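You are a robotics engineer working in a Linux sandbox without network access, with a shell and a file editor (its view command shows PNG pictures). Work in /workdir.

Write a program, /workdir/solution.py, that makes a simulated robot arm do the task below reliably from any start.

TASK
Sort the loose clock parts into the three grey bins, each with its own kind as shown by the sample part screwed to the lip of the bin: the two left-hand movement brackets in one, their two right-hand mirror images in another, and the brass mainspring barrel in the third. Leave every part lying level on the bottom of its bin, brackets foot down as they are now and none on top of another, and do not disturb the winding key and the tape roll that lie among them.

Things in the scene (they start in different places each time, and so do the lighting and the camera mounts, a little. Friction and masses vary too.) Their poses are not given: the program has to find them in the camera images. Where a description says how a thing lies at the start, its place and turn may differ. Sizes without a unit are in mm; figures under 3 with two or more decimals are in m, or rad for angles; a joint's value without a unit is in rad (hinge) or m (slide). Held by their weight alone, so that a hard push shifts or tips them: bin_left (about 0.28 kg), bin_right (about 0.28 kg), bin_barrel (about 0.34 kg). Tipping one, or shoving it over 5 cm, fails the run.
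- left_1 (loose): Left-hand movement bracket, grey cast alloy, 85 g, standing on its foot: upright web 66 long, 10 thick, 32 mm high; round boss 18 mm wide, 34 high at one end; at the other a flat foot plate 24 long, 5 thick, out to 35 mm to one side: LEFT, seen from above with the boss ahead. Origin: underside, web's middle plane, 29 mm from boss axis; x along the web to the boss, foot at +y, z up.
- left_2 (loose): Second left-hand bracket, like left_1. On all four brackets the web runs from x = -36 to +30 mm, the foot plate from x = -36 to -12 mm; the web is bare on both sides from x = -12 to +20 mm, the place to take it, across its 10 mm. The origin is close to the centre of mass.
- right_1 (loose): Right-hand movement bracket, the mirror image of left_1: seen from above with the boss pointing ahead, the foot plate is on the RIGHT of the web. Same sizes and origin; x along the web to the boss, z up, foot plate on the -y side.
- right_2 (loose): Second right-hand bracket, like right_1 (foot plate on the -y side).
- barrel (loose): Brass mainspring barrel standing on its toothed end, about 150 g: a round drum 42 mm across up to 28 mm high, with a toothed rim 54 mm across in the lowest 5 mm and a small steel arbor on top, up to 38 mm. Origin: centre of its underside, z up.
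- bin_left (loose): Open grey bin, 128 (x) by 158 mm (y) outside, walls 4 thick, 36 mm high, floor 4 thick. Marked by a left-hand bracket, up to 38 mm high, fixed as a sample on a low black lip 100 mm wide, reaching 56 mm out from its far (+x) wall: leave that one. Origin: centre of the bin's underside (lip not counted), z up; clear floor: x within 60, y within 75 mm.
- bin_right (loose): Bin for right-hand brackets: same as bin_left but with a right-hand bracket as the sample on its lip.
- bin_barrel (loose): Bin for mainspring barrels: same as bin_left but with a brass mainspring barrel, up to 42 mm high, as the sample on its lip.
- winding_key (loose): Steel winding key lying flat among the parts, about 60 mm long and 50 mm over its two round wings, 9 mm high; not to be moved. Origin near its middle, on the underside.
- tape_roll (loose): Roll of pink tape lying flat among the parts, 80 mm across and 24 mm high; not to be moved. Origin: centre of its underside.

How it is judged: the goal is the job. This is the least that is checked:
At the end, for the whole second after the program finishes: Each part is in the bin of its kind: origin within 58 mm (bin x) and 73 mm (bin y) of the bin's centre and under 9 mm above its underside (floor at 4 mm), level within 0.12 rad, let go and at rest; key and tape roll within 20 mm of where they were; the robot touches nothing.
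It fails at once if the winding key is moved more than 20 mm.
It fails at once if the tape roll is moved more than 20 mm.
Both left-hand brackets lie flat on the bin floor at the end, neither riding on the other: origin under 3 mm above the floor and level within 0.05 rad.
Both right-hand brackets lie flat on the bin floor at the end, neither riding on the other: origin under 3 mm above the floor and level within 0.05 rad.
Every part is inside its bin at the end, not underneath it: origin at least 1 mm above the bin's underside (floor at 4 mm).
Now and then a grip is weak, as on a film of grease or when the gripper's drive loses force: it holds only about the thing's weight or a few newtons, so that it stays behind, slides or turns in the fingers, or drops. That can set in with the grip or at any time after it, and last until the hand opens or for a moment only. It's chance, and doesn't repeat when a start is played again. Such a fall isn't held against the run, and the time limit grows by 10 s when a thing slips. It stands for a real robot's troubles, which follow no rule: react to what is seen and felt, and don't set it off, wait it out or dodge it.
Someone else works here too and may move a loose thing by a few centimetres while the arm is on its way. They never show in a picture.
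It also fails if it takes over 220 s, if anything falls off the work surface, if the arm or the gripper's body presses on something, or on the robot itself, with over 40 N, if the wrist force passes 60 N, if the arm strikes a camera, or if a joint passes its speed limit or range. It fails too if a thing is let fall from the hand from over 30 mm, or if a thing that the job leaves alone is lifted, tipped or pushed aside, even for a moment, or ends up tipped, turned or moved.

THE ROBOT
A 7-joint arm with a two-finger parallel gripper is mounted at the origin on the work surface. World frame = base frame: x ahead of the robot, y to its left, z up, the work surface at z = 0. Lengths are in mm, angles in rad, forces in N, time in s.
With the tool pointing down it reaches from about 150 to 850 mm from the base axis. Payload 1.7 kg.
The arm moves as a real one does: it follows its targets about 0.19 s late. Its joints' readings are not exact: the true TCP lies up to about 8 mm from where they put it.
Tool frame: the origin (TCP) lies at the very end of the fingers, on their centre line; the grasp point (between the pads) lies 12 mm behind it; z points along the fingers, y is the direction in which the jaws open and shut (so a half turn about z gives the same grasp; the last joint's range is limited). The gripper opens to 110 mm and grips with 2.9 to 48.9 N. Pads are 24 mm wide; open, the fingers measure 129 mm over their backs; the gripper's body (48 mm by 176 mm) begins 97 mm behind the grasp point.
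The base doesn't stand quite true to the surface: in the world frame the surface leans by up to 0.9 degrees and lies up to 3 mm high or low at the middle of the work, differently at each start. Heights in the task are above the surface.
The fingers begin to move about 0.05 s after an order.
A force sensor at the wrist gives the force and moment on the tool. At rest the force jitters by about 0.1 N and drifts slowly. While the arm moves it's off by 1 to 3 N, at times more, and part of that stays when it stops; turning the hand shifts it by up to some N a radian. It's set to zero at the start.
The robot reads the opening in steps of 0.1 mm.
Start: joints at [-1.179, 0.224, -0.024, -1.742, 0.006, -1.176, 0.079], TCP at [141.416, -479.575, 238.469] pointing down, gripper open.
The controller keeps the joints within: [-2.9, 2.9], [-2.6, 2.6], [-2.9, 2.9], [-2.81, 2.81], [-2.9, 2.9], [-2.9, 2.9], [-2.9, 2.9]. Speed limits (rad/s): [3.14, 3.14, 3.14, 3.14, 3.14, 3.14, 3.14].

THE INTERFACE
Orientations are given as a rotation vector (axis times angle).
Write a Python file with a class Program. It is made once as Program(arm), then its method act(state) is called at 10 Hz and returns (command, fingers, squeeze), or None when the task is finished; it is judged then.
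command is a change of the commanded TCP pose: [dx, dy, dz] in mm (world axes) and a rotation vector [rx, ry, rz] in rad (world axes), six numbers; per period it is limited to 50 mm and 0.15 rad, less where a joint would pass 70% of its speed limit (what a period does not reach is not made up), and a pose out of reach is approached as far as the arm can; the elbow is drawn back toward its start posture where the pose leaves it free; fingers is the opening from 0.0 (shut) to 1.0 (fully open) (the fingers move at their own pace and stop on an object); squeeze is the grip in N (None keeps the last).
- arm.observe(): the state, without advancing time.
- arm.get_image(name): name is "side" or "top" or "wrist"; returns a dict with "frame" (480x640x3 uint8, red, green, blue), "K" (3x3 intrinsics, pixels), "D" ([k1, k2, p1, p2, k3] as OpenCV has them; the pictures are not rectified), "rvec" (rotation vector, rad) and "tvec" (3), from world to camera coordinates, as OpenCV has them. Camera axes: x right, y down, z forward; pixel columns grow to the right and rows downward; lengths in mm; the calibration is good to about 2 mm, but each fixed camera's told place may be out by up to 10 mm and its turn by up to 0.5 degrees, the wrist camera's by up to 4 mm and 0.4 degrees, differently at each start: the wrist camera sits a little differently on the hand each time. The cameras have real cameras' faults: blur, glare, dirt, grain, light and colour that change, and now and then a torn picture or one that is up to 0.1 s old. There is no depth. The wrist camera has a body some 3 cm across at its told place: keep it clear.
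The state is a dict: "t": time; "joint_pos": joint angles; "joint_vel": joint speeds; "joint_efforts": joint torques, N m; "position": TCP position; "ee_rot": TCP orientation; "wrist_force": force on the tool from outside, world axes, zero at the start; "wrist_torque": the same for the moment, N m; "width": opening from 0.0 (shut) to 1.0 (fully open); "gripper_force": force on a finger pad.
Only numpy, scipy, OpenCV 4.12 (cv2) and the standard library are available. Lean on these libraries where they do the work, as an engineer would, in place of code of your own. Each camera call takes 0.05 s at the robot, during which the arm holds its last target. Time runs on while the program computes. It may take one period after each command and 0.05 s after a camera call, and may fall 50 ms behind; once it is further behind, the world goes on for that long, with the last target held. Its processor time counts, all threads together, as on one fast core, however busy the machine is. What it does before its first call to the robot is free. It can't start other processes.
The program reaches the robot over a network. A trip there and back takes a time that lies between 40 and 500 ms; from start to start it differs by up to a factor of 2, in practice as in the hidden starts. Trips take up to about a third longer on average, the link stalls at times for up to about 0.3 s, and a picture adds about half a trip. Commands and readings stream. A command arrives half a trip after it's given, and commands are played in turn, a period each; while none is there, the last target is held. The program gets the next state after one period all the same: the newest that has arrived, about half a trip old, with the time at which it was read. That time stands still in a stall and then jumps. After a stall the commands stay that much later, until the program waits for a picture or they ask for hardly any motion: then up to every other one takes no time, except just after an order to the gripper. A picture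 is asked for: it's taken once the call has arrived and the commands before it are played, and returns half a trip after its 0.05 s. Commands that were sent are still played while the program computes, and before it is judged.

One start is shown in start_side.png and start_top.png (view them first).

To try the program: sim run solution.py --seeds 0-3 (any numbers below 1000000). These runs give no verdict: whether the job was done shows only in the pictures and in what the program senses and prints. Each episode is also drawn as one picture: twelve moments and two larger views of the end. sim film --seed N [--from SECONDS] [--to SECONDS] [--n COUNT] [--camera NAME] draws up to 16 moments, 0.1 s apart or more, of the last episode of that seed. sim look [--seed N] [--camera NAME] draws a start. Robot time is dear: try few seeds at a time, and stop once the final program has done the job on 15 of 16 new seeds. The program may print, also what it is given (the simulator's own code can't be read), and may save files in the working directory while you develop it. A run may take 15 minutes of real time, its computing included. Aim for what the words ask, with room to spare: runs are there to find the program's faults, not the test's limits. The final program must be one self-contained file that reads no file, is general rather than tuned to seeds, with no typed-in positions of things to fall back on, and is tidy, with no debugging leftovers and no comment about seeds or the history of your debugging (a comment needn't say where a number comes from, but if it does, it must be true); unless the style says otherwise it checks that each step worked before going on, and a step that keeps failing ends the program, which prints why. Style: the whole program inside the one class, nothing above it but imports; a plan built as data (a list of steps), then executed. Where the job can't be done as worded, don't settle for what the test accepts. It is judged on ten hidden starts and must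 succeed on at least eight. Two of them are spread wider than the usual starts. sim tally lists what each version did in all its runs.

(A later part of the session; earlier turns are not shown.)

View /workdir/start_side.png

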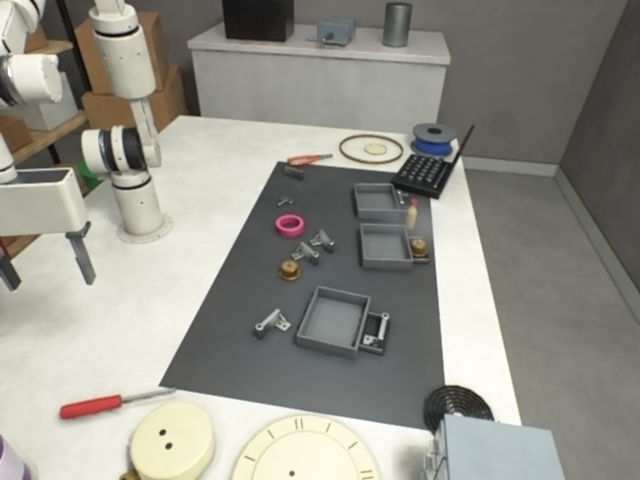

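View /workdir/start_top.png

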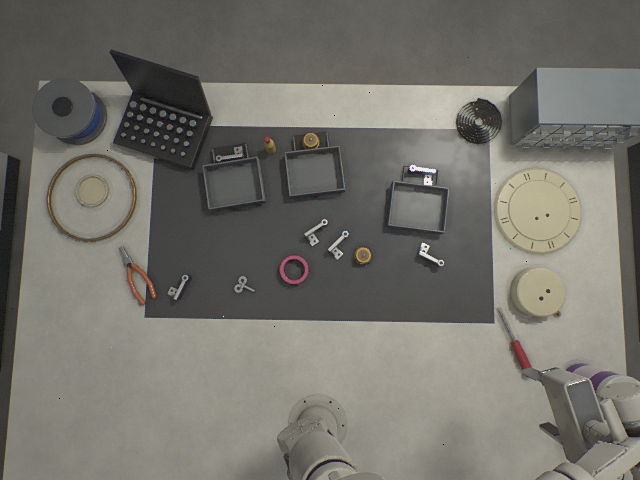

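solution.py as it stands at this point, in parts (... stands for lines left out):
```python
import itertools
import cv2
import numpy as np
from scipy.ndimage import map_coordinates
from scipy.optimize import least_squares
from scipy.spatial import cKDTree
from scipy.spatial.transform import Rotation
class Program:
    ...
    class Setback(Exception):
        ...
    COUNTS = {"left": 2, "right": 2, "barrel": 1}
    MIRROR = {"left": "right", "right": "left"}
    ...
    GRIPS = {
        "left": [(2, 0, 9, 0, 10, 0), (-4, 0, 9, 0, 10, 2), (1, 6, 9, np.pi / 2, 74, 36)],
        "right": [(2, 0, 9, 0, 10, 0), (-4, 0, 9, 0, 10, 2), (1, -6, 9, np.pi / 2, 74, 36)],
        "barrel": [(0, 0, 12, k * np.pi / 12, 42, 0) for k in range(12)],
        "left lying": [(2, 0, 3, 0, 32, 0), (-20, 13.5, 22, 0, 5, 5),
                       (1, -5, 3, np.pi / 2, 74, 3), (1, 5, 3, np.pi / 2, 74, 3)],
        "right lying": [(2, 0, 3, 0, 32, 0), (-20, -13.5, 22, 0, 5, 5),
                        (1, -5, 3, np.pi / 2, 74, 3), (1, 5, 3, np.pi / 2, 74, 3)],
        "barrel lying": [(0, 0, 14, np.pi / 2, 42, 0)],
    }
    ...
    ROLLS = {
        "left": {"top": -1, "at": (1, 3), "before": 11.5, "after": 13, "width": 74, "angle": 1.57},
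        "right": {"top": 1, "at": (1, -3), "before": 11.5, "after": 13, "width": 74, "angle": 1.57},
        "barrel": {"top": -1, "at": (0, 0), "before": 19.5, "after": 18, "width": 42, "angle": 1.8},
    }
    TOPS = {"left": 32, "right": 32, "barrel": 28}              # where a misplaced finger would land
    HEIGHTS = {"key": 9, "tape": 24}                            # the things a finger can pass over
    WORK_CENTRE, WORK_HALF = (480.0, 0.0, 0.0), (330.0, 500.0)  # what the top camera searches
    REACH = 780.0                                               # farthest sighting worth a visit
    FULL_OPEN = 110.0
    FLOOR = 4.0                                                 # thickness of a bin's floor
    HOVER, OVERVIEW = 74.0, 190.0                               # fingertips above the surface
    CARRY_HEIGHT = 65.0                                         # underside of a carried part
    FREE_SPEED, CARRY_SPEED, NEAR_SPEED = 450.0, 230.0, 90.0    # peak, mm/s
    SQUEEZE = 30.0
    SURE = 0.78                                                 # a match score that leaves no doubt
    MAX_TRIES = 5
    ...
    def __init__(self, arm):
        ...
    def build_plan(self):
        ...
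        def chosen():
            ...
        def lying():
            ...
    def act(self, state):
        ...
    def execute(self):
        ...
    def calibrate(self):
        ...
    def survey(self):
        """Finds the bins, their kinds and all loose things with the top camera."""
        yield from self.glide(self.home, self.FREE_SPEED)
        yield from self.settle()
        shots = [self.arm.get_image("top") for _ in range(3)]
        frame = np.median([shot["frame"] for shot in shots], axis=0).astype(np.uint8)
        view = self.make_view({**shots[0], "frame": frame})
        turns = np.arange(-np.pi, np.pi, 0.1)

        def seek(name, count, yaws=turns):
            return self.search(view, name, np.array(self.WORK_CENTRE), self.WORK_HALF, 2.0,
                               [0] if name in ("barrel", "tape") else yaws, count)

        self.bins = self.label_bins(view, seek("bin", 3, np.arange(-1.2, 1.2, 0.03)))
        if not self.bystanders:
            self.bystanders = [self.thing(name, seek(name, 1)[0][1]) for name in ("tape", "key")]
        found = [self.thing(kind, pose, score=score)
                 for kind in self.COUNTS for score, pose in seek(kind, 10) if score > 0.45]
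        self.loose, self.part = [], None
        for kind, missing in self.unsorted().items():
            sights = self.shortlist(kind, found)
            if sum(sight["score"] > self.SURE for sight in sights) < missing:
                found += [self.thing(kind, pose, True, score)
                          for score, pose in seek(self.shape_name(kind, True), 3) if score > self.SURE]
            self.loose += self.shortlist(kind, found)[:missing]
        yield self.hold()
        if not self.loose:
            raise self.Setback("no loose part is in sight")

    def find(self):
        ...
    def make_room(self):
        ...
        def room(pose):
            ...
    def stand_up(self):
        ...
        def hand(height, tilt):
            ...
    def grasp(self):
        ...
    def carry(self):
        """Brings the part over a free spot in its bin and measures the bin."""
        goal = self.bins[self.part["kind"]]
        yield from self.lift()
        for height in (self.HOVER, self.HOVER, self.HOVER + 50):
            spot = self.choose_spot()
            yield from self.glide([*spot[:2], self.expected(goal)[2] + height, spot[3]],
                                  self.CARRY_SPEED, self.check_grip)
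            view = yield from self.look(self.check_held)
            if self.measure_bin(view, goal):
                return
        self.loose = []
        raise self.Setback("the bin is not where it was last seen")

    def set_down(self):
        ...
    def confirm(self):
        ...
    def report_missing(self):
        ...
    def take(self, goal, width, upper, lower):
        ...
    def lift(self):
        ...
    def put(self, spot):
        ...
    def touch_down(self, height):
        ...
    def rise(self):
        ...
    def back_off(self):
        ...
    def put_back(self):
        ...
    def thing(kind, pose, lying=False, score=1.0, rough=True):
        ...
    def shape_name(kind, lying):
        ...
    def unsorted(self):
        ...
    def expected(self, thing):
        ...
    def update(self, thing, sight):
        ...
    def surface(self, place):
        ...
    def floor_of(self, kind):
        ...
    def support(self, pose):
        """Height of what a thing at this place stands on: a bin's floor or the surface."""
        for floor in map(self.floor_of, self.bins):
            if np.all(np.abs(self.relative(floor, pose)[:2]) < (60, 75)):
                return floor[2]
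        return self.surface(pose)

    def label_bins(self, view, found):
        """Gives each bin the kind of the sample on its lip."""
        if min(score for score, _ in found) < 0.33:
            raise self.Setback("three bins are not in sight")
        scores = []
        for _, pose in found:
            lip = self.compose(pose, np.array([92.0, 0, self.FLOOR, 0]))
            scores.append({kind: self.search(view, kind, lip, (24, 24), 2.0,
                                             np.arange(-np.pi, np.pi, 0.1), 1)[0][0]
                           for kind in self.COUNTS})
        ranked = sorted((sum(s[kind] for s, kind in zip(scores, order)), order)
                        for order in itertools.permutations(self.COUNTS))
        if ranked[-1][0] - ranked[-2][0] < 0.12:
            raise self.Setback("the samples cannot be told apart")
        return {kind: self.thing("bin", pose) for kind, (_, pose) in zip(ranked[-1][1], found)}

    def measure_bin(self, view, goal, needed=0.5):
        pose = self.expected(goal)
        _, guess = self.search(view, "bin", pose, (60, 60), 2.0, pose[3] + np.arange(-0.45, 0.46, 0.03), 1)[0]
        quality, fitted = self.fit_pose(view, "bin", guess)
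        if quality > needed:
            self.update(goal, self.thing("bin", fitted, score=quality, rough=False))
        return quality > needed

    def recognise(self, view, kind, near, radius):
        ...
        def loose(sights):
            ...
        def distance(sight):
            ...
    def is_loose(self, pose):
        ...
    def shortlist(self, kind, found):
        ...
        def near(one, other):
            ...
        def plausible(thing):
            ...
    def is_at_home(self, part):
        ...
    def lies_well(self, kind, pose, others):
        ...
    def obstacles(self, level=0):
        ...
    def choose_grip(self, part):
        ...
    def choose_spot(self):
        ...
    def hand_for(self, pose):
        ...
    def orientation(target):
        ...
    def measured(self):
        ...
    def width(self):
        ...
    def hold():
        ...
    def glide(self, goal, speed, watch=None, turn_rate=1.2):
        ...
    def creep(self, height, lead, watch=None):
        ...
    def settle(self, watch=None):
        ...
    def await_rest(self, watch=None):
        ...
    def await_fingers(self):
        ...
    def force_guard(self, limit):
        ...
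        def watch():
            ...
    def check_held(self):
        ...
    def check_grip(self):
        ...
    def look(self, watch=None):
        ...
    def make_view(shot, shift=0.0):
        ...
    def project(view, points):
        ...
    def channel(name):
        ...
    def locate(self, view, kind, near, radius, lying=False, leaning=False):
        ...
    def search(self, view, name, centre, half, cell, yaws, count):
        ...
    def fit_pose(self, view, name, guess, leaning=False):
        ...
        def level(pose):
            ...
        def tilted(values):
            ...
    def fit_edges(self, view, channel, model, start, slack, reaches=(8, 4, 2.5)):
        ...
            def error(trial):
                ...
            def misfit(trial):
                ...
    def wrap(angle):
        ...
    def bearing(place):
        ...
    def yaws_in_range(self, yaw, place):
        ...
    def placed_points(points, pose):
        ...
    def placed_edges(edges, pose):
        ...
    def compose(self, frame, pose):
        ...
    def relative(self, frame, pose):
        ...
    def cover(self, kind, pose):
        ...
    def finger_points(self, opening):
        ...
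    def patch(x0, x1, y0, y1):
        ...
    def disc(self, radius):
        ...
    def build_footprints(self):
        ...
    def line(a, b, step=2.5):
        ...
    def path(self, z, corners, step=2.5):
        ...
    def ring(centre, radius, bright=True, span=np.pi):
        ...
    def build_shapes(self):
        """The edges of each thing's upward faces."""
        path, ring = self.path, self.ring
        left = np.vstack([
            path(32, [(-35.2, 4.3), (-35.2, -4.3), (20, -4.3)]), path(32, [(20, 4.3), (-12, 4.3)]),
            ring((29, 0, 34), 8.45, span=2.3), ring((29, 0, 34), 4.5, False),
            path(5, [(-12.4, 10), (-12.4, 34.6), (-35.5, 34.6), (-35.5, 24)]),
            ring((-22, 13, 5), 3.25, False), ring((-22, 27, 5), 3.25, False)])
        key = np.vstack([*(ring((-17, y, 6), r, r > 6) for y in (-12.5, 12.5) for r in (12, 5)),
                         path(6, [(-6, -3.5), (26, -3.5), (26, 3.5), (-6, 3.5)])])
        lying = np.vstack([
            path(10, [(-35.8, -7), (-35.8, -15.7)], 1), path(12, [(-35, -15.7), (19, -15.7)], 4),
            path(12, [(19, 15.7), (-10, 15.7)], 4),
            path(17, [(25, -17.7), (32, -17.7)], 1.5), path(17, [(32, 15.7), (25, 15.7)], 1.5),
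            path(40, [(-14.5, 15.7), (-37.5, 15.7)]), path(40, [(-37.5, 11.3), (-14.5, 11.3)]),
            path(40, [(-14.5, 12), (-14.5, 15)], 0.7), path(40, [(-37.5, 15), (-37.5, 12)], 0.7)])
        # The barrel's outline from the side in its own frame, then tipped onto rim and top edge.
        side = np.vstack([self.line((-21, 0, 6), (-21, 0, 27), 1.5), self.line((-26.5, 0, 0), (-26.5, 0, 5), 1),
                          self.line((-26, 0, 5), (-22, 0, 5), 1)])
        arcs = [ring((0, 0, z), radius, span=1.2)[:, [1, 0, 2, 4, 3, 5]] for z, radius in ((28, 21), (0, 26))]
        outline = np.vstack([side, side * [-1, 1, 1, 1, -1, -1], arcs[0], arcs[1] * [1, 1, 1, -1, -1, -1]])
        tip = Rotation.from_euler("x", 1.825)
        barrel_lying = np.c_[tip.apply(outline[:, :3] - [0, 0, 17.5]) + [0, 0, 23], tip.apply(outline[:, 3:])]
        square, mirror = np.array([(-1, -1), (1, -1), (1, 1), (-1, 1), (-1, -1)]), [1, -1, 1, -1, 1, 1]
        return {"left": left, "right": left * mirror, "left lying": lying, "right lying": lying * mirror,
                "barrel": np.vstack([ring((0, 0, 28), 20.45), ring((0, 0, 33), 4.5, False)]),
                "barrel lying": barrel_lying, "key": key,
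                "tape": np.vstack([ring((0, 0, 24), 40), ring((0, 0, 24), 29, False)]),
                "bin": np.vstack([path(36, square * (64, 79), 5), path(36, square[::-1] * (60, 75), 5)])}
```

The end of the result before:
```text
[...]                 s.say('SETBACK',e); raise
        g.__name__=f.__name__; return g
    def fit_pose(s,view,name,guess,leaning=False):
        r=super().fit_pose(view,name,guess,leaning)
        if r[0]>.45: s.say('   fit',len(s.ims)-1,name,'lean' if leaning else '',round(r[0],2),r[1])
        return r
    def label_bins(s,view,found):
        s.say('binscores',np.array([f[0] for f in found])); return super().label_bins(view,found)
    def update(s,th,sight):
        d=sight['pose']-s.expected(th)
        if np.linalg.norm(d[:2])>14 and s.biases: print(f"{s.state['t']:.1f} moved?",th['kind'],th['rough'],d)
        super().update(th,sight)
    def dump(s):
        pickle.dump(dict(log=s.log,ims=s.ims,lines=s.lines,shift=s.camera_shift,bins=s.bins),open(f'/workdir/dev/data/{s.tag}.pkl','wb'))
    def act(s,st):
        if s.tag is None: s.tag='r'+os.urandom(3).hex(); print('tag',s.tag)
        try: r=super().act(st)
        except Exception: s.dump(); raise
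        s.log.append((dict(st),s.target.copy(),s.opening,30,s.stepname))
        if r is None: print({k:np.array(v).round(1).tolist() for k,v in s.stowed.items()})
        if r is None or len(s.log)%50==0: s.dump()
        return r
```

```bash
cd /workdir && cat > dev/t12.py <<'E'
import pickle,sys,numpy as np,cv2,glob,time
sys.path.insert(0,'.'); from solution import Program
np.set_printoptions(precision=2,suppress=True,linewidth=200)
p=Program(None)
for f in sorted(glob.glob('dev/data/[rs]*.pkl')):
    d=pickle.load(open(f,'rb')); tops=[i[1] for i in d['ims'] if i[0]=='top'][:3]
    if not tops: continue
    fr=np.median([i['frame'] for i in tops],axis=0).astype('uint8'); v=p.make_view({**tops[0],'frame':fr})
    print(f); t=time.process_time()
    for sc,pose in p.search(v,'bin',np.array(p.WORK_CENTRE),p.WORK_HALF,2.,np.arange(-1.2,1.2,.03),6):
        lip=p.compose(pose,np.array([92.,0,4,0])); r=[p.search(v,k,lip,(24,24),2.,np.arange(-np.pi,np.pi,.1),1)[0] for k in p.COUNTS]
        b=max(r,key=lambda x:x[0])
        print('  ',round(sc,2),pose,np.array([x[0] for x in r]),p.relative(pose,b[1]))
    print(round(time.process_time()-t,2))
E
timeout 300 python3 dev/t12.py
```

```text
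dev/data/r1495696.pkl
   0.84 [574. 332.   0.   0.] [0.32 0.27 0.92] [94.    0.    4.    0.96]
   0.82 [684.    52.     0.    -0.03] [0.54 0.79 0.26] [78.01 -0.42  4.    1.59]
   0.8 [ 568.   -286.      0.      0.18] [0.86 0.6  0.34] [106.13  -0.54   4.     1.58]
   0.39 [574.   416.     0.    -0.03] [0.22 0.22 0.31] [ 76.73 -24.47   4.    -0.71]
   0.38 [776.  440.    0.   -0.3] [0.35 0.37 0.37] [73.9  11.15  4.   -1.54]
   0.34 [760.  52.   0.   0.] [0.2  0.22 0.28] [ 74.   -24.     4.    -1.14]
0.91
dev/data/r1508125.pkl
   0.83 [ 608.   -332.      0.     -0.12] [0.32 0.29 0.89] [92.    0.    4.   -1.82]
   0.78 [700.   -10.     0.    -0.09] [0.86 0.5  0.39] [106.3   -2.73   4.     1.55]
   0.76 [520.   288.     0.    -0.18] [0.53 0.9  0.3 ] [76.26 -2.86  4.    1.54]
   0.37 [810.  420.    0.   -0.3] [0.34 0.35 0.19] [63.89 16.43  4.    1.56]
   0.31 [ 598.   -408.      0.     -0.15] [0.23 0.25 0.23] [89.01 19.78  4.   -0.19]
   0.3 [534.   354.     0.    -0.21] [0.33 0.35 0.27] [ 91.13 -24.72   4.     0.17]
0.69
dev/data/r1508126.pkl
   0.78 [648.    -4.     0.    -0.15] [0.34 0.32 0.81] [92.    0.    4.    0.91]
   0.75 [ 610.   -236.      0.     -0.18] [0.61 0.87 0.34] [76.26 -2.86  4.    1.54]
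   0.64 [558.   284.     0.    -0.18] [0.9  0.61 0.36] [106.13   0.54   4.     1.54]
   0.42 [ 624.   -156.      0.     -0.15] [0.23 0.31 0.32] [ 76.89 -20.49   4.    -2.59]
   0.36 [636.   -84.     0.    -0.18] [0.33 0.29 0.26] [64.45 17.35  4.   -1.46]
   0.36 [804.  434.    0.   -0.3] [0.38 0.36 0.38] [ 83.22 -25.75   4.     1.46]
0.63
dev/data/r1508134.pkl
   0.8 [506.   372.     0.    -0.18] [0.9  0.59 0.39] [106.13   0.54   4.     1.54]
   0.7 [ 592.   -342.      0.     -0.15] [0.59 0.85 0.33] [77.56  1.86  4.    1.61]
   0.61 [590.    74.     0.    -0.03] [0.28 0.29 0.93] [91.94  2.    4.   -2.81]
   0.31 [778.  426.    0.   -0.3] [0.35 0.33 0.4 ] [ 75.71 -21.79   4.    -1.14]
   0.31 [ 602.   -280.      0.     -0.15] [0.38 0.32 0.17] [88.94 -6.53  4.   -1.99]
   0.29 [ 582.   -412.      0.     -0.15] [0.34 0.26 0.21] [64.68 20.14  4.   -1.49]
0.52
dev/data/r1519416.pkl
   0.8 [506.   310.     0.    -0.06] [0.55 0.88 0.36] [78.03 -0.84  4.    1.52]
   0.75 [662.   100.     0.    -0.03] [0.8  0.52 0.37] [108.05  -1.52   4.     1.59]
   0.7 [ 586.   -182.      0.      0.15] [0.27 0.31 0.85] [92.   -0.    4.    0.41]
   0.34 [804.  420.    0.   -0.3] [0.32 0.31 0.21] [62.57 13.92  4.   -1.64]
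   0.31 [660.    38.     0.    -0.03] [0.36 0.37 0.21] [77.29 23.57  4.    0.29]
   0.31 [666.   168.     0.    -0.06] [0.34 0.34 0.17] [ 79.22 -20.8    4.    -0.18]
0.5
dev/data/r360dda.pkl
   0.8 [506.   372.     0.    -0.18] [0.9  0.59 0.39] [106.13   0.54   4.     1.54]
   0.7 [ 592.   -342.      0.     -0.15] [0.59 0.85 0.33] [77.56  1.86  4.    1.61]
   0.61 [590.    74.     0.    -0.03] [0.28 0.29 0.93] [91.94  2.    4.   -2.81]
   0.31 [778.  426.    0.   -0.3] [0.35 0.33 0.4 ] [ 75.71 -21.79   4.    -1.14]
   0.31 [ 602.   -280.      0.     -0.15] [0.38 0.32 0.17] [88.94 -6.53  4.   -1.99]
   0.29 [ 582.   -412.      0.     -0.15] [0.34 0.26 0.21] [64.68 20.14  4.   -1.49]
0.5
dev/data/r3fc56a.pkl
   0.82 [620.    54.     0.    -0.15] [0.81 0.55 0.42] [108.12   0.41   4.     1.61]
   0.77 [ 578.   -346.      0.      0.12] [0.54 0.84 0.36] [75.88 -0.07  4.    1.54]
   0.76 [552.   326.     0.    -0.06] [0.34 0.29 0.86] [92.24 -3.99  4.    1.02]
   0.37 [ 586.   -408.      0.      0.15] [0.43 0.35 0.34] [79.65 11.98  4.   -1.39]
   0.36 [810.  422.    0.   -0.3] [0.34 0.34 0.22] [63.75 10.1   4.    1.56]
   0.36 [556.   406.     0.    -0.03] [0.25 0.27 0.27] [ 78.73 -24.41   4.     2.59]
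0.51
dev/data/r53da18.pkl
   0.76 [616.   274.     0.    -0.18] [0.32 0.32 0.88] [91.64  1.97  4.   -1.06]
   0.74 [674.    30.     0.     0.09] [0.51 0.9  0.31] [76.06  1.44  4.    1.57]
   0.67 [ 614.   -320.      0.      0.15] [0.85 0.57 0.41] [104.16   0.18   4.     1.51]
   0.33 [804.  432.    0.   -0.3] [0.3  0.26 0.23] [63.16 12.01  4.   -1.54]
   0.31 [ 622.   -396.      0.     -0.03] [0.18 0.19 0.27] [77.29 23.57  4.    1.99]
   0.3 [738.   254.     0.    -0.18] [0.29 0.26 0.25] [91.28  3.94  4.   -1.46]
0.62
dev/data/r5a2761.pkl
   0.77 [ 474.   -344.      0.     -0.21] [0.56 0.92 0.39] [75.93 -1.38  4.    1.57]
   0.65 [642.    40.     0.    -0.09] [0.88 0.57 0.32] [106.12  -0.73   4.     1.55]
   0.53 [552.   338.     0.     0.12] [0.38 0.35 0.86] [91.76 -1.99  4.    0.84]
   0.29 [348.   412.     0.    -0.03] [0.18 0.17 0.19] [108.65 -21.51   4.    -0.51]
   0.27 [800.   436.     0.    -0.27] [0.37 0.39 0.34] [83.76 -0.21  4.   -1.67]
   0.27 [ 596.   -368.      0.     -0.21] [0.2  0.2  0.22] [91.87 10.2   4.   -0.43]
0.51
dev/data/r6b3d67.pkl
   0.87 [608.   -40.     0.    -0.15] [0.58 0.87 0.3 ] [77.86 -0.11  4.    1.61]
   0.79 [ 544. -328.    0.    0.] [0.31 0.35 0.93] [94.    2.    4.   -2.84]
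   0.76 [542.   254.     0.    -0.18] [0.9  0.6  0.38] [106.49  -1.43   4.     1.54]
   0.42 [ 544. -404.    0.    0.] [0.24 0.22 0.2 ] [96.    4.    4.    1.06]
   0.35 [ 542.   -264.      0.      0.03] [0.28 0.33 0.21] [ 85.64 -11.81   4.    -0.07]
   0.33 [618.    22.     0.    -0.18] [0.34 0.29 0.18] [88.78 -4.65  4.   -1.96]
0.6
dev/data/r826c0b.pkl
   0.79 [ 552.   -338.      0.      0.03] [0.86 0.6  0.33] [105.93  -2.42   4.     1.53]
   0.73 [552. 256.   0.   0.] [0.35 0.37 0.9 ] [90.   -2.    4.    0.36]
   0.71 [688.    -2.     0.    -0.15] [0.53 0.86 0.3 ] [76.18 -2.39  4.    1.61]
   0.39 [796.  424.    0.   -0.3] [0.32 0.35 0.45] [74.03 17.47  4.    2.76]
   0.31 [ 554.   -410.      0.      0.03] [0.26 0.44 0.25] [104.71  23.63   4.    -1.67]
   0.31 [ 676.   -358.      0.      0.03] [0.12 0.11 0.08] [113.33 -22.65   4.    -1.67]
0.5
dev/data/r85fadf.pkl
   0.8 [506.   372.     0.    -0.18] [0.9  0.59 0.39] [106.13   0.54   4.     1.54]
   0.7 [ 592.   -342.      0.     -0.15] [0.59 0.85 0.33] [77.56  1.86  4.    1.61]
   0.61 [590.    74.     0.    -0.03] [0.28 0.29 0.93] [91.94  2.    4.   -2.81]
   0.31 [778.  426.    0.   -0.3] [0.35 0.33 0.4 ] [ 75.71 -21.79   4.    -1.14]
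   0.31 [ 602.   -280.      0.     -0.15] [0.38 0.32 0.17] [88.94 -6.53  4.   -1.99]
   0.29 [ 582.   -412.      0.     -0.15] [0.34 0.26 0.21] [64.68 20.14  4.   -1.49]
0.49
dev/data/r920ff5.pkl
   0.82 [620.    54.     0.    -0.15] [0.81 0.55 0.42] [108.12   0.41   4.     1.61]
   0.77 [ 578.   -346.      0.      0.12] [0.54 0.84 0.36] [75.88 -0.07  4.    1.54]
   0.76 [552.   326.     0.    -0.06] [0.34 0.29 0.86] [92.24 -3.99  4.    1.02]
   0.37 [ 586.   -408.      0.      0.15] [0.43 0.35 0.34] [79.65 11.98  4.   -1.39]
   0.36 [810.  422.    0.   -0.3] [0.34 0.34 0.22] [63.75 10.1   4.    1.56]
   0.36 [556.   406.     0.    -0.03] [0.25 0.27 0.27] [ 78.73 -24.41   4.     2.59]
0.6
dev/data/r967493.pkl
   0.82 [620.    54.     0.    -0.15] [0.81 0.55 0.42] [108.12   0.41   4.     1.61]
   0.77 [ 578.   -346.      0.      0.12] [0.54 0.84 0.36] [75.88 -0.07  4.    1.54]
   0.76 [552.   326.     0.    -0.06] [0.34 0.29 0.86] [92.24 -3.99  4.    1.02]
   0.37 [ 586.   -408.      0.      0.15] [0.43 0.35 0.34] [79.65 11.98  4.   -1.39]
   0.36 [810.  422.    0.   -0.3] [0.34 0.34 0.22] [63.75 10.1   4.    1.56]
   0.36 [556.   406.     0.    -0.03] [0.25 0.27 0.27] [ 78.73 -24.41   4.     2.59]
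0.5
dev/data/ra6e2d8.pkl
   0.78 [576. 318.   0.   0.] [0.36 0.37 0.82] [90.    4.    4.    1.96]
   0.72 [688.    14.     0.    -0.15] [0.88 0.55 0.33] [105.54   4.07   4.     1.61]
   0.71 [ 644.   -282.      0.     -0.15] [0.59 0.85 0.45] [75.58  1.56  4.    1.51]
   0.41 [810.  424.    0.   -0.3] [0.35 0.33 0.25] [65.07 12.61  4.   -1.54]
   0.34 [772.  10.   0.   0.] [0.27 0.31 0.26] [68.   12.    4.   -1.14]
   0.31 [700. 344.   0.   0.] [0.28 0.26 0.26] [104.    -0.     4.     2.76]
0.51
dev/data/re8e655.pkl
   0.8 [506.   310.     0.    -0.06] [0.55 0.88 0.36] [78.03 -0.84  4.    1.52]
   0.75 [662.   100.     0.    -0.03] [0.8  0.52 0.37] [108.05  -1.52   4.     1.59]
   0.7 [ 586.   -182.      0.      0.15] [0.27 0.31 0.85] [92.   -0.    4.    0.41]
   0.34 [804.  420.    0.   -0.3] [0.32 0.31 0.21] [62.57 13.92  4.   -1.64]
   0.31 [660.    38.     0.    -0.03] [0.36 0.37 0.21] [77.29 23.57  4.    0.29]
   0.31 [666.   168.     0.    -0.06] [0.34 0.34 0.17] [ 79.22 -20.8    4.    -0.18]
0.81
dev/data/re93c59.pkl
   0.83 [556.   336.     0.     0.12] [0.86 0.54 0.46] [107.88  -1.92   4.     1.54]
   0.8 [700.     6.     0.    -0.06] [0.56 0.83 0.32] [78.03 -0.84  4.    1.62]
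   0.78 [ 572.   -290.      0.     -0.09] [0.32 0.33 0.88] [93.81  2.17  4.    1.35]
   0.36 [786.  422.    0.   -0.3] [0.36 0.38 0.36] [ 89.54 -25.88   4.    -1.64]
   0.33 [772.   4.   0.   0.] [0.21 0.21 0.27] [80.    4.    4.    1.96]
   0.33 [550.   400.     0.     0.09] [0.38 0.33 0.22] [ 81.88 -23.18   4.     3.05]
0.5
dev/data/rf0a54a.pkl
   0.75 [ 616.   -344.      0.     -0.12] [0.29 0.33 0.87] [92.    0.    4.    0.88]
   0.6 [680.  62.   0.   0.] [0.54 0.89 0.32] [76.    0.    4.    1.56]
   0.5 [792.  428.    0.   -0.3] [0.31 0.32 0.45] [70.8  14.38  4.    2.06]
   0.36 [632.   254.     0.     0.12] [0.72 0.41 0.27] [103.91  -1.44   4.     1.54]
   0.31 [766.  64.   0.   0.] [0.21 0.21 0.27] [76.   24.    4.    0.36]
   0.29 [ 742.   -324.      0.     -0.12] [0.36 0.35 0.44] [104.8  -22.63   4.     2.28]
0.69
dev/data/rfd4548.pkl
   0.83 [ 608.   -332.      0.     -0.12] [0.32 0.29 0.89] [92.    0.    4.   -1.82]
   0.78 [700.   -10.     0.    -0.09] [0.86 0.5  0.39] [106.3   -2.73   4.     1.55]
   0.76 [520.   288.     0.    -0.18] [0.53 0.9  0.3 ] [76.26 -2.86  4.    1.54]
   0.37 [810.  420.    0.   -0.3] [0.34 0.35 0.19] [63.89 16.43  4.    1.56]
   0.31 [ 598.   -408.      0.     -0.15] [0.23 0.25 0.23] [89.01 19.78  4.   -0.19]
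   0.3 [534.   354.     0.    -0.21] [0.33 0.35 0.27] [ 91.13 -24.72   4.     0.17]
0.53
dev/data/s215.pkl
   0.75 [ 616.   -344.      0.     -0.12] [0.29 0.33 0.87] [92.    0.    4.    0.88]
   0.6 [680.  62.   0.   0.] [0.54 0.89 0.32] [76.    0.    4.    1.56]
   0.5 [792.  428.    0.   -0.3] [0.31 0.32 0.45] [70.8  14.38  4.    2.06]
   0.36 [632.   254.     0.     0.12] [0.72 0.41 0.27] [103.91  -1.44   4.     1.54]
   0.31 [766.  64.   0.   0.] [0.21 0.21 0.27] [76.   24.    4.    0.36]
   0.29 [ 742.   -324.      0.     -0.12] [0.36 0.35 0.44] [104.8  -22.63   4.     2.28]
0.49
```

```bash
cd /workdir && cat > /tmp/e.py <<'E'
exec(open('/workdir/dev/ed.py').read())
rep('''    TOPS = {''','''    # Pose of the sample on a bin's lip, in the bin's frame.
    SAMPLES = {"left": (106, 0, 4, np.pi / 2), "right": (77, 0, 4, np.pi / 2), "barrel": (92, 0, 4, 0)}
    TOPS = {''')
rep('''self.label_bins(view, seek("bin", 3, np.arange(-1.2, 1.2, 0.03)))''',
'''self.choose_bins({kind: seek(kind + " bin", 5, np.arange(-1.2, 1.2, 0.03))
                                      for kind in self.COUNTS})''')
between('    def label_bins','    def measure_bin','''    def choose_bins(self, found):
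        """One sighting of a bin with its sample for each kind: the best set at different places."""
        def apart(one, other):
            return np.linalg.norm(one[:2] - other[:2]) > 100

        def plausible(pose):
            return np.linalg.norm(pose[:2]) < self.REACH + 60 and all(
                apart(pose, other["pose"]) for other in self.empty_places if other["kind"] == "bin")

        sights = [[(score, pose) for score, pose in found[kind] if score > 0.3 and plausible(pose)] for kind in found]
        sets = [(sum(scores), poses) for scores, poses in (zip(*choice) for choice in itertools.product(*sights))
                if all(apart(*pair) for pair in itertools.combinations(poses, 2))]
        if not sets:
            raise self.Setback("three bins are not in sight")
        total, best = max(sets, key=lambda choice: choice[0])
        if any(total - rival < 0.12 and sum(map(apart, best, poses)) > 1 for rival, poses in sets):
            raise self.Setback("the samples cannot be told apart")
        return {kind: self.thing("bin", pose) for kind, pose in zip(found, best)}

''')
rep('''    def measure_bin(self, view, goal, needed=0.5):''','''    def measure_bin(self, view, goal, needed=0.62):''')
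rep('''                return
        self.loose = []
        raise self.Setback("the bin is not''','''                return
        if goal["rough"] and goal["score"] < 0.5:
            self.empty_places.append(goal)
        self.loose = []
        raise self.Setback("the bin is not''')
rep('''        sets = [(sum(scores), poses) for scores, poses in (zip(*choice) for choice in itertools.product(*sights))
                if all(apart(*pair) for pair in itertools.combinations(poses, 2))]
''','''        sets = [bins for bins in itertools.product(*sights)
                if all(apart(*pair) for pair in itertools.combinations(bins, 2))]
''')
between('    def choose_bins','    def measure_bin','''    def choose_bins(self, found):
        """One sighting of a bin with its sample for each kind: the best set at different places."""
        def apart(one, other):
            return np.linalg.norm(one["pose"][:2] - other["pose"][:2]) > 100

        def plausible(sight):
            tried = any(other["kind"] == "bin" and not apart(sight, other) for other in self.empty_places)
            return sight["score"] > 0.3 and np.linalg.norm(sight["pose"][:2]) < self.REACH + 60 and not tried

        def total(bins):
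            return sum(sight["score"] for sight in bins)

        sights = [filter(plausible, (self.thing("bin", pose, score=score) for score, pose in matches))
                  for matches in found.values()]
        sets = [bins for bins in itertools.product(*sights)
                if all(apart(*pair) for pair in itertools.combinations(bins, 2))]
        if not sets:
            raise self.Setback("three bins are not in sight")
        best = max(sets, key=total)
        if any(total(best) - total(rival) < 0.12 and sum(map(apart, best, rival)) > 1 for rival in sets):
            raise self.Setback("the samples cannot be told apart")
        return dict(zip(found, best))

''')
rep('''        return {"left": left, "right": left * mirror, "left lying": lying, "right lying": lying * mirror,
                "barrel": np.vstack([ring((0, 0, 28), 20.45), ring((0, 0, 33), 4.5, False)]),
                "barrel lying": barrel_lying, "key": key,
                "tape": np.vstack([ring((0, 0, 24), 40), ring((0, 0, 24), 29, False)]),
                "bin": np.vstack([path(36, square * (64, 79), 5), path(36, square[::-1] * (60, 75), 5)])}''',
'''        shapes = {"left": left, "right": left * mirror, "left lying": lying, "right lying": lying * mirror,
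                  "barrel": np.vstack([ring((0, 0, 28), 20.45), ring((0, 0, 33), 4.5, False)]),
                  "barrel lying": barrel_lying, "key": key,
                  "tape": np.vstack([ring((0, 0, 24), 40), ring((0, 0, 24), 29, False)]),
                  "bin": np.vstack([path(36, square * (64, 79), 5), path(36, square[::-1] * (60, 75), 5)])}
        for kind, pose in self.SAMPLES.items():
            shapes[kind + " bin"] = np.vstack([shapes["bin"], self.placed_edges(shapes[kind], pose)])
        return shapes''')
save()
E
python3 /tmp/e.py
cat > dev/t13.py <<'E'
import pickle,sys,numpy as np,cv2,glob,time
sys.path.insert(0,'.'); from solution import Program
np.set_printoptions(precision=2,suppress=True,linewidth=200)
p=Program(None); seen=set()
for f in sorted(glob.glob('dev/data/[rs]*.pkl')):
    d=pickle.load(open(f,'rb')); tops=[i[1] for i in d['ims'] if i[0]=='top'][:3]
    if not tops: continue
    k=tuple(np.ravel(tops[0]['tvec']))
    if k in seen: continue
    seen.add(k)
    fr=np.median([i['frame'] for i in tops],axis=0).astype('uint8'); v=p.make_view({**tops[0],'frame':fr})
    t=time.process_time()
    F={k:p.search(v,k+' bin',np.array(p.WORK_CENTRE),p.WORK_HALF,2.,np.arange(-1.2,1.2,.03),5) for k in p.COUNTS}
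    print(f,round(time.process_time()-t,2)); B=p.choose_bins(F)
    for k in F: print('  ',k,B[k]['pose'],round(B[k]['score'],2),[(round(s,2),int(q[1])) for s,q in F[k]])
E
timeout 300 python3 dev/t13.py
```

```text
dev/data/r1495696.pkl 2.66
   left [ 568.   -286.      0.      0.18] 0.82 [(0.82, -286), (0.52, 52), (0.52, 332), (0.27, 416), (0.25, -196)]
   right [684.    52.     0.    -0.03] 0.82 [(0.82, 52), (0.57, -286), (0.56, 332), (0.26, -128), (0.26, 416)]
   barrel [574. 332.   0.   0.] 0.8 [(0.8, 332), (0.65, -286), (0.61, 52), (0.38, 416), (0.28, -358)]
dev/data/r1508125.pkl 2.55
   left [700.   -12.     0.    -0.09] 0.81 [(0.81, -12), (0.54, 288), (0.51, -332), (0.3, -234), (0.24, 426)]
   right [520.   288.     0.    -0.21] 0.8 [(0.8, 288), (0.59, -12), (0.59, -332), (0.3, 122), (0.25, 426)]
   barrel [ 608.   -332.      0.     -0.12] 0.84 [(0.84, -332), (0.64, -12), (0.62, 288), (0.31, -408), (0.28, 340)]
dev/data/r1508126.pkl 2.3
   left [558.   284.     0.    -0.18] 0.74 [(0.74, 284), (0.5, -4), (0.47, -236), (0.32, 304), (0.28, -156)]
   right [ 610.   -238.      0.     -0.18] 0.79 [(0.79, -238), (0.57, -4), (0.46, 286), (0.29, -156), (0.27, 432)]
   barrel [648.    -4.     0.    -0.15] 0.8 [(0.8, -4), (0.59, -236), (0.47, 284), (0.32, -156), (0.32, -84)]
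dev/data/r1508134.pkl 2.11
   left [506.   372.     0.    -0.18] 0.85 [(0.85, 372), (0.41, -342), (0.35, 74), (0.24, -400), (0.24, -356)]
   right [ 594.   -340.      0.     -0.15] 0.73 [(0.73, -340), (0.53, 372), (0.44, 74), (0.31, 234), (0.24, 422)]
   barrel [590.    74.     0.    -0.03] 0.63 [(0.63, 74), (0.61, 372), (0.53, -342), (0.25, 490), (0.25, -356)]
dev/data/r1519416.pkl 2.14
   left [662.   100.     0.    -0.06] 0.74 [(0.74, 100), (0.52, 310), (0.43, -182), (0.26, 300), (0.22, 156)]
   right [506.   310.     0.    -0.06] 0.82 [(0.82, 310), (0.51, -182), (0.5, 100), (0.24, 424), (0.21, 28)]
   barrel [ 586.   -182.      0.      0.15] 0.71 [(0.71, -182), (0.57, 310), (0.56, 100), (0.26, 420), (0.26, -418)]
dev/data/r3fc56a.pkl 2.74
   left [620.    54.     0.    -0.15] 0.8 [(0.8, 54), (0.53, -346), (0.48, 326), (0.29, -278), (0.25, 428)]
   right [ 576.   -346.      0.      0.12] 0.81 [(0.81, -346), (0.53, 326), (0.52, 54), (0.29, 296), (0.23, 406)]
   barrel [552.   326.     0.    -0.06] 0.72 [(0.72, 326), (0.6, 54), (0.6, -346), (0.29, 420), (0.29, 406)]
dev/data/r53da18.pkl 2.69
   left [ 614.   -320.      0.      0.15] 0.76 [(0.76, -320), (0.48, 274), (0.45, 28), (0.28, 436), (0.26, 36)]
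   right [674.    32.     0.     0.09] 0.77 [(0.77, 32), (0.52, -320), (0.49, 274), (0.35, 56), (0.32, -80)]
   barrel [616.   274.     0.    -0.18] 0.77 [(0.77, 274), (0.55, 30), (0.5, -320), (0.29, 436), (0.27, 184)]
dev/data/r5a2761.pkl 2.77
   left [642.    40.     0.    -0.09] 0.72 [(0.72, 40), (0.51, -344), (0.32, 284), (0.22, 412), (0.21, 444)]
   right [ 474.   -344.      0.     -0.21] 0.83 [(0.83, -344), (0.49, 40), (0.37, 338), (0.31, -112), (0.26, 436)]
   barrel [552.   338.     0.     0.12] 0.58 [(0.59, -344), (0.58, 338), (0.5, 40), (0.24, 432), (0.24, 490)]
dev/data/r6b3d67.pkl 2.72
   left [542.   254.     0.    -0.18] 0.83 [(0.83, 254), (0.58, -40), (0.5, -328), (0.33, -404), (0.21, -254)]
   right [608.   -40.     0.    -0.15] 0.89 [(0.89, -40), (0.56, -328), (0.53, 254), (0.28, -404), (0.22, 424)]
   barrel [ 544. -328.    0.    0.] 0.76 [(0.76, -328), (0.69, -40), (0.59, 254), (0.35, -404), (0.27, -246)]
dev/data/r826c0b.pkl 2.67
   left [ 552.   -338.      0.      0.03] 0.82 [(0.82, -338), (0.45, 2), (0.44, 256), (0.33, 424), (0.23, -8)]
   right [688.    -4.     0.    -0.15] 0.77 [(0.77, -4), (0.58, -338), (0.52, 256), (0.34, 422), (0.32, 172)]
   barrel [552. 256.   0.   0.] 0.75 [(0.75, 256), (0.6, -338), (0.55, -2), (0.31, 424), (0.26, 334)]
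dev/data/ra6e2d8.pkl 2.98
   left [688.    14.     0.    -0.12] 0.79 [(0.79, 14), (0.56, 318), (0.42, -276), (0.32, -158), (0.31, 428)]
   right [ 644.   -282.      0.     -0.15] 0.77 [(0.77, -282), (0.52, 14), (0.52, 318), (0.37, 428), (0.26, -122)]
   barrel [576. 318.   0.   0.] 0.73 [(0.73, 318), (0.56, 14), (0.53, -282), (0.36, 428), (0.28, 256)]
dev/data/re93c59.pkl 2.72
   left [556.   336.     0.     0.12] 0.85 [(0.85, 336), (0.52, 6), (0.49, -290), (0.33, 252), (0.25, 4)]
   right [700.     6.     0.    -0.06] 0.84 [(0.84, 6), (0.54, 336), (0.52, -290), (0.33, -264), (0.31, 138)]
   barrel [ 572.   -290.      0.     -0.09] 0.75 [(0.75, -290), (0.63, 6), (0.61, 336), (0.27, -62), (0.25, 428)]
dev/data/rf0a54a.pkl 2.8
   left [632.   252.     0.     0.12] 0.5 [(0.5, 252), (0.44, -344), (0.44, 60), (0.36, 428), (0.32, 332)]
   right [680.  62.   0.   0.] 0.67 [(0.67, 62), (0.53, -344), (0.42, 428), (0.32, 256), (0.22, 64)]
   barrel [ 616.   -344.      0.     -0.12] 0.73 [(0.73, -344), (0.48, 60), (0.38, 428), (0.28, -438), (0.26, 26)]
```

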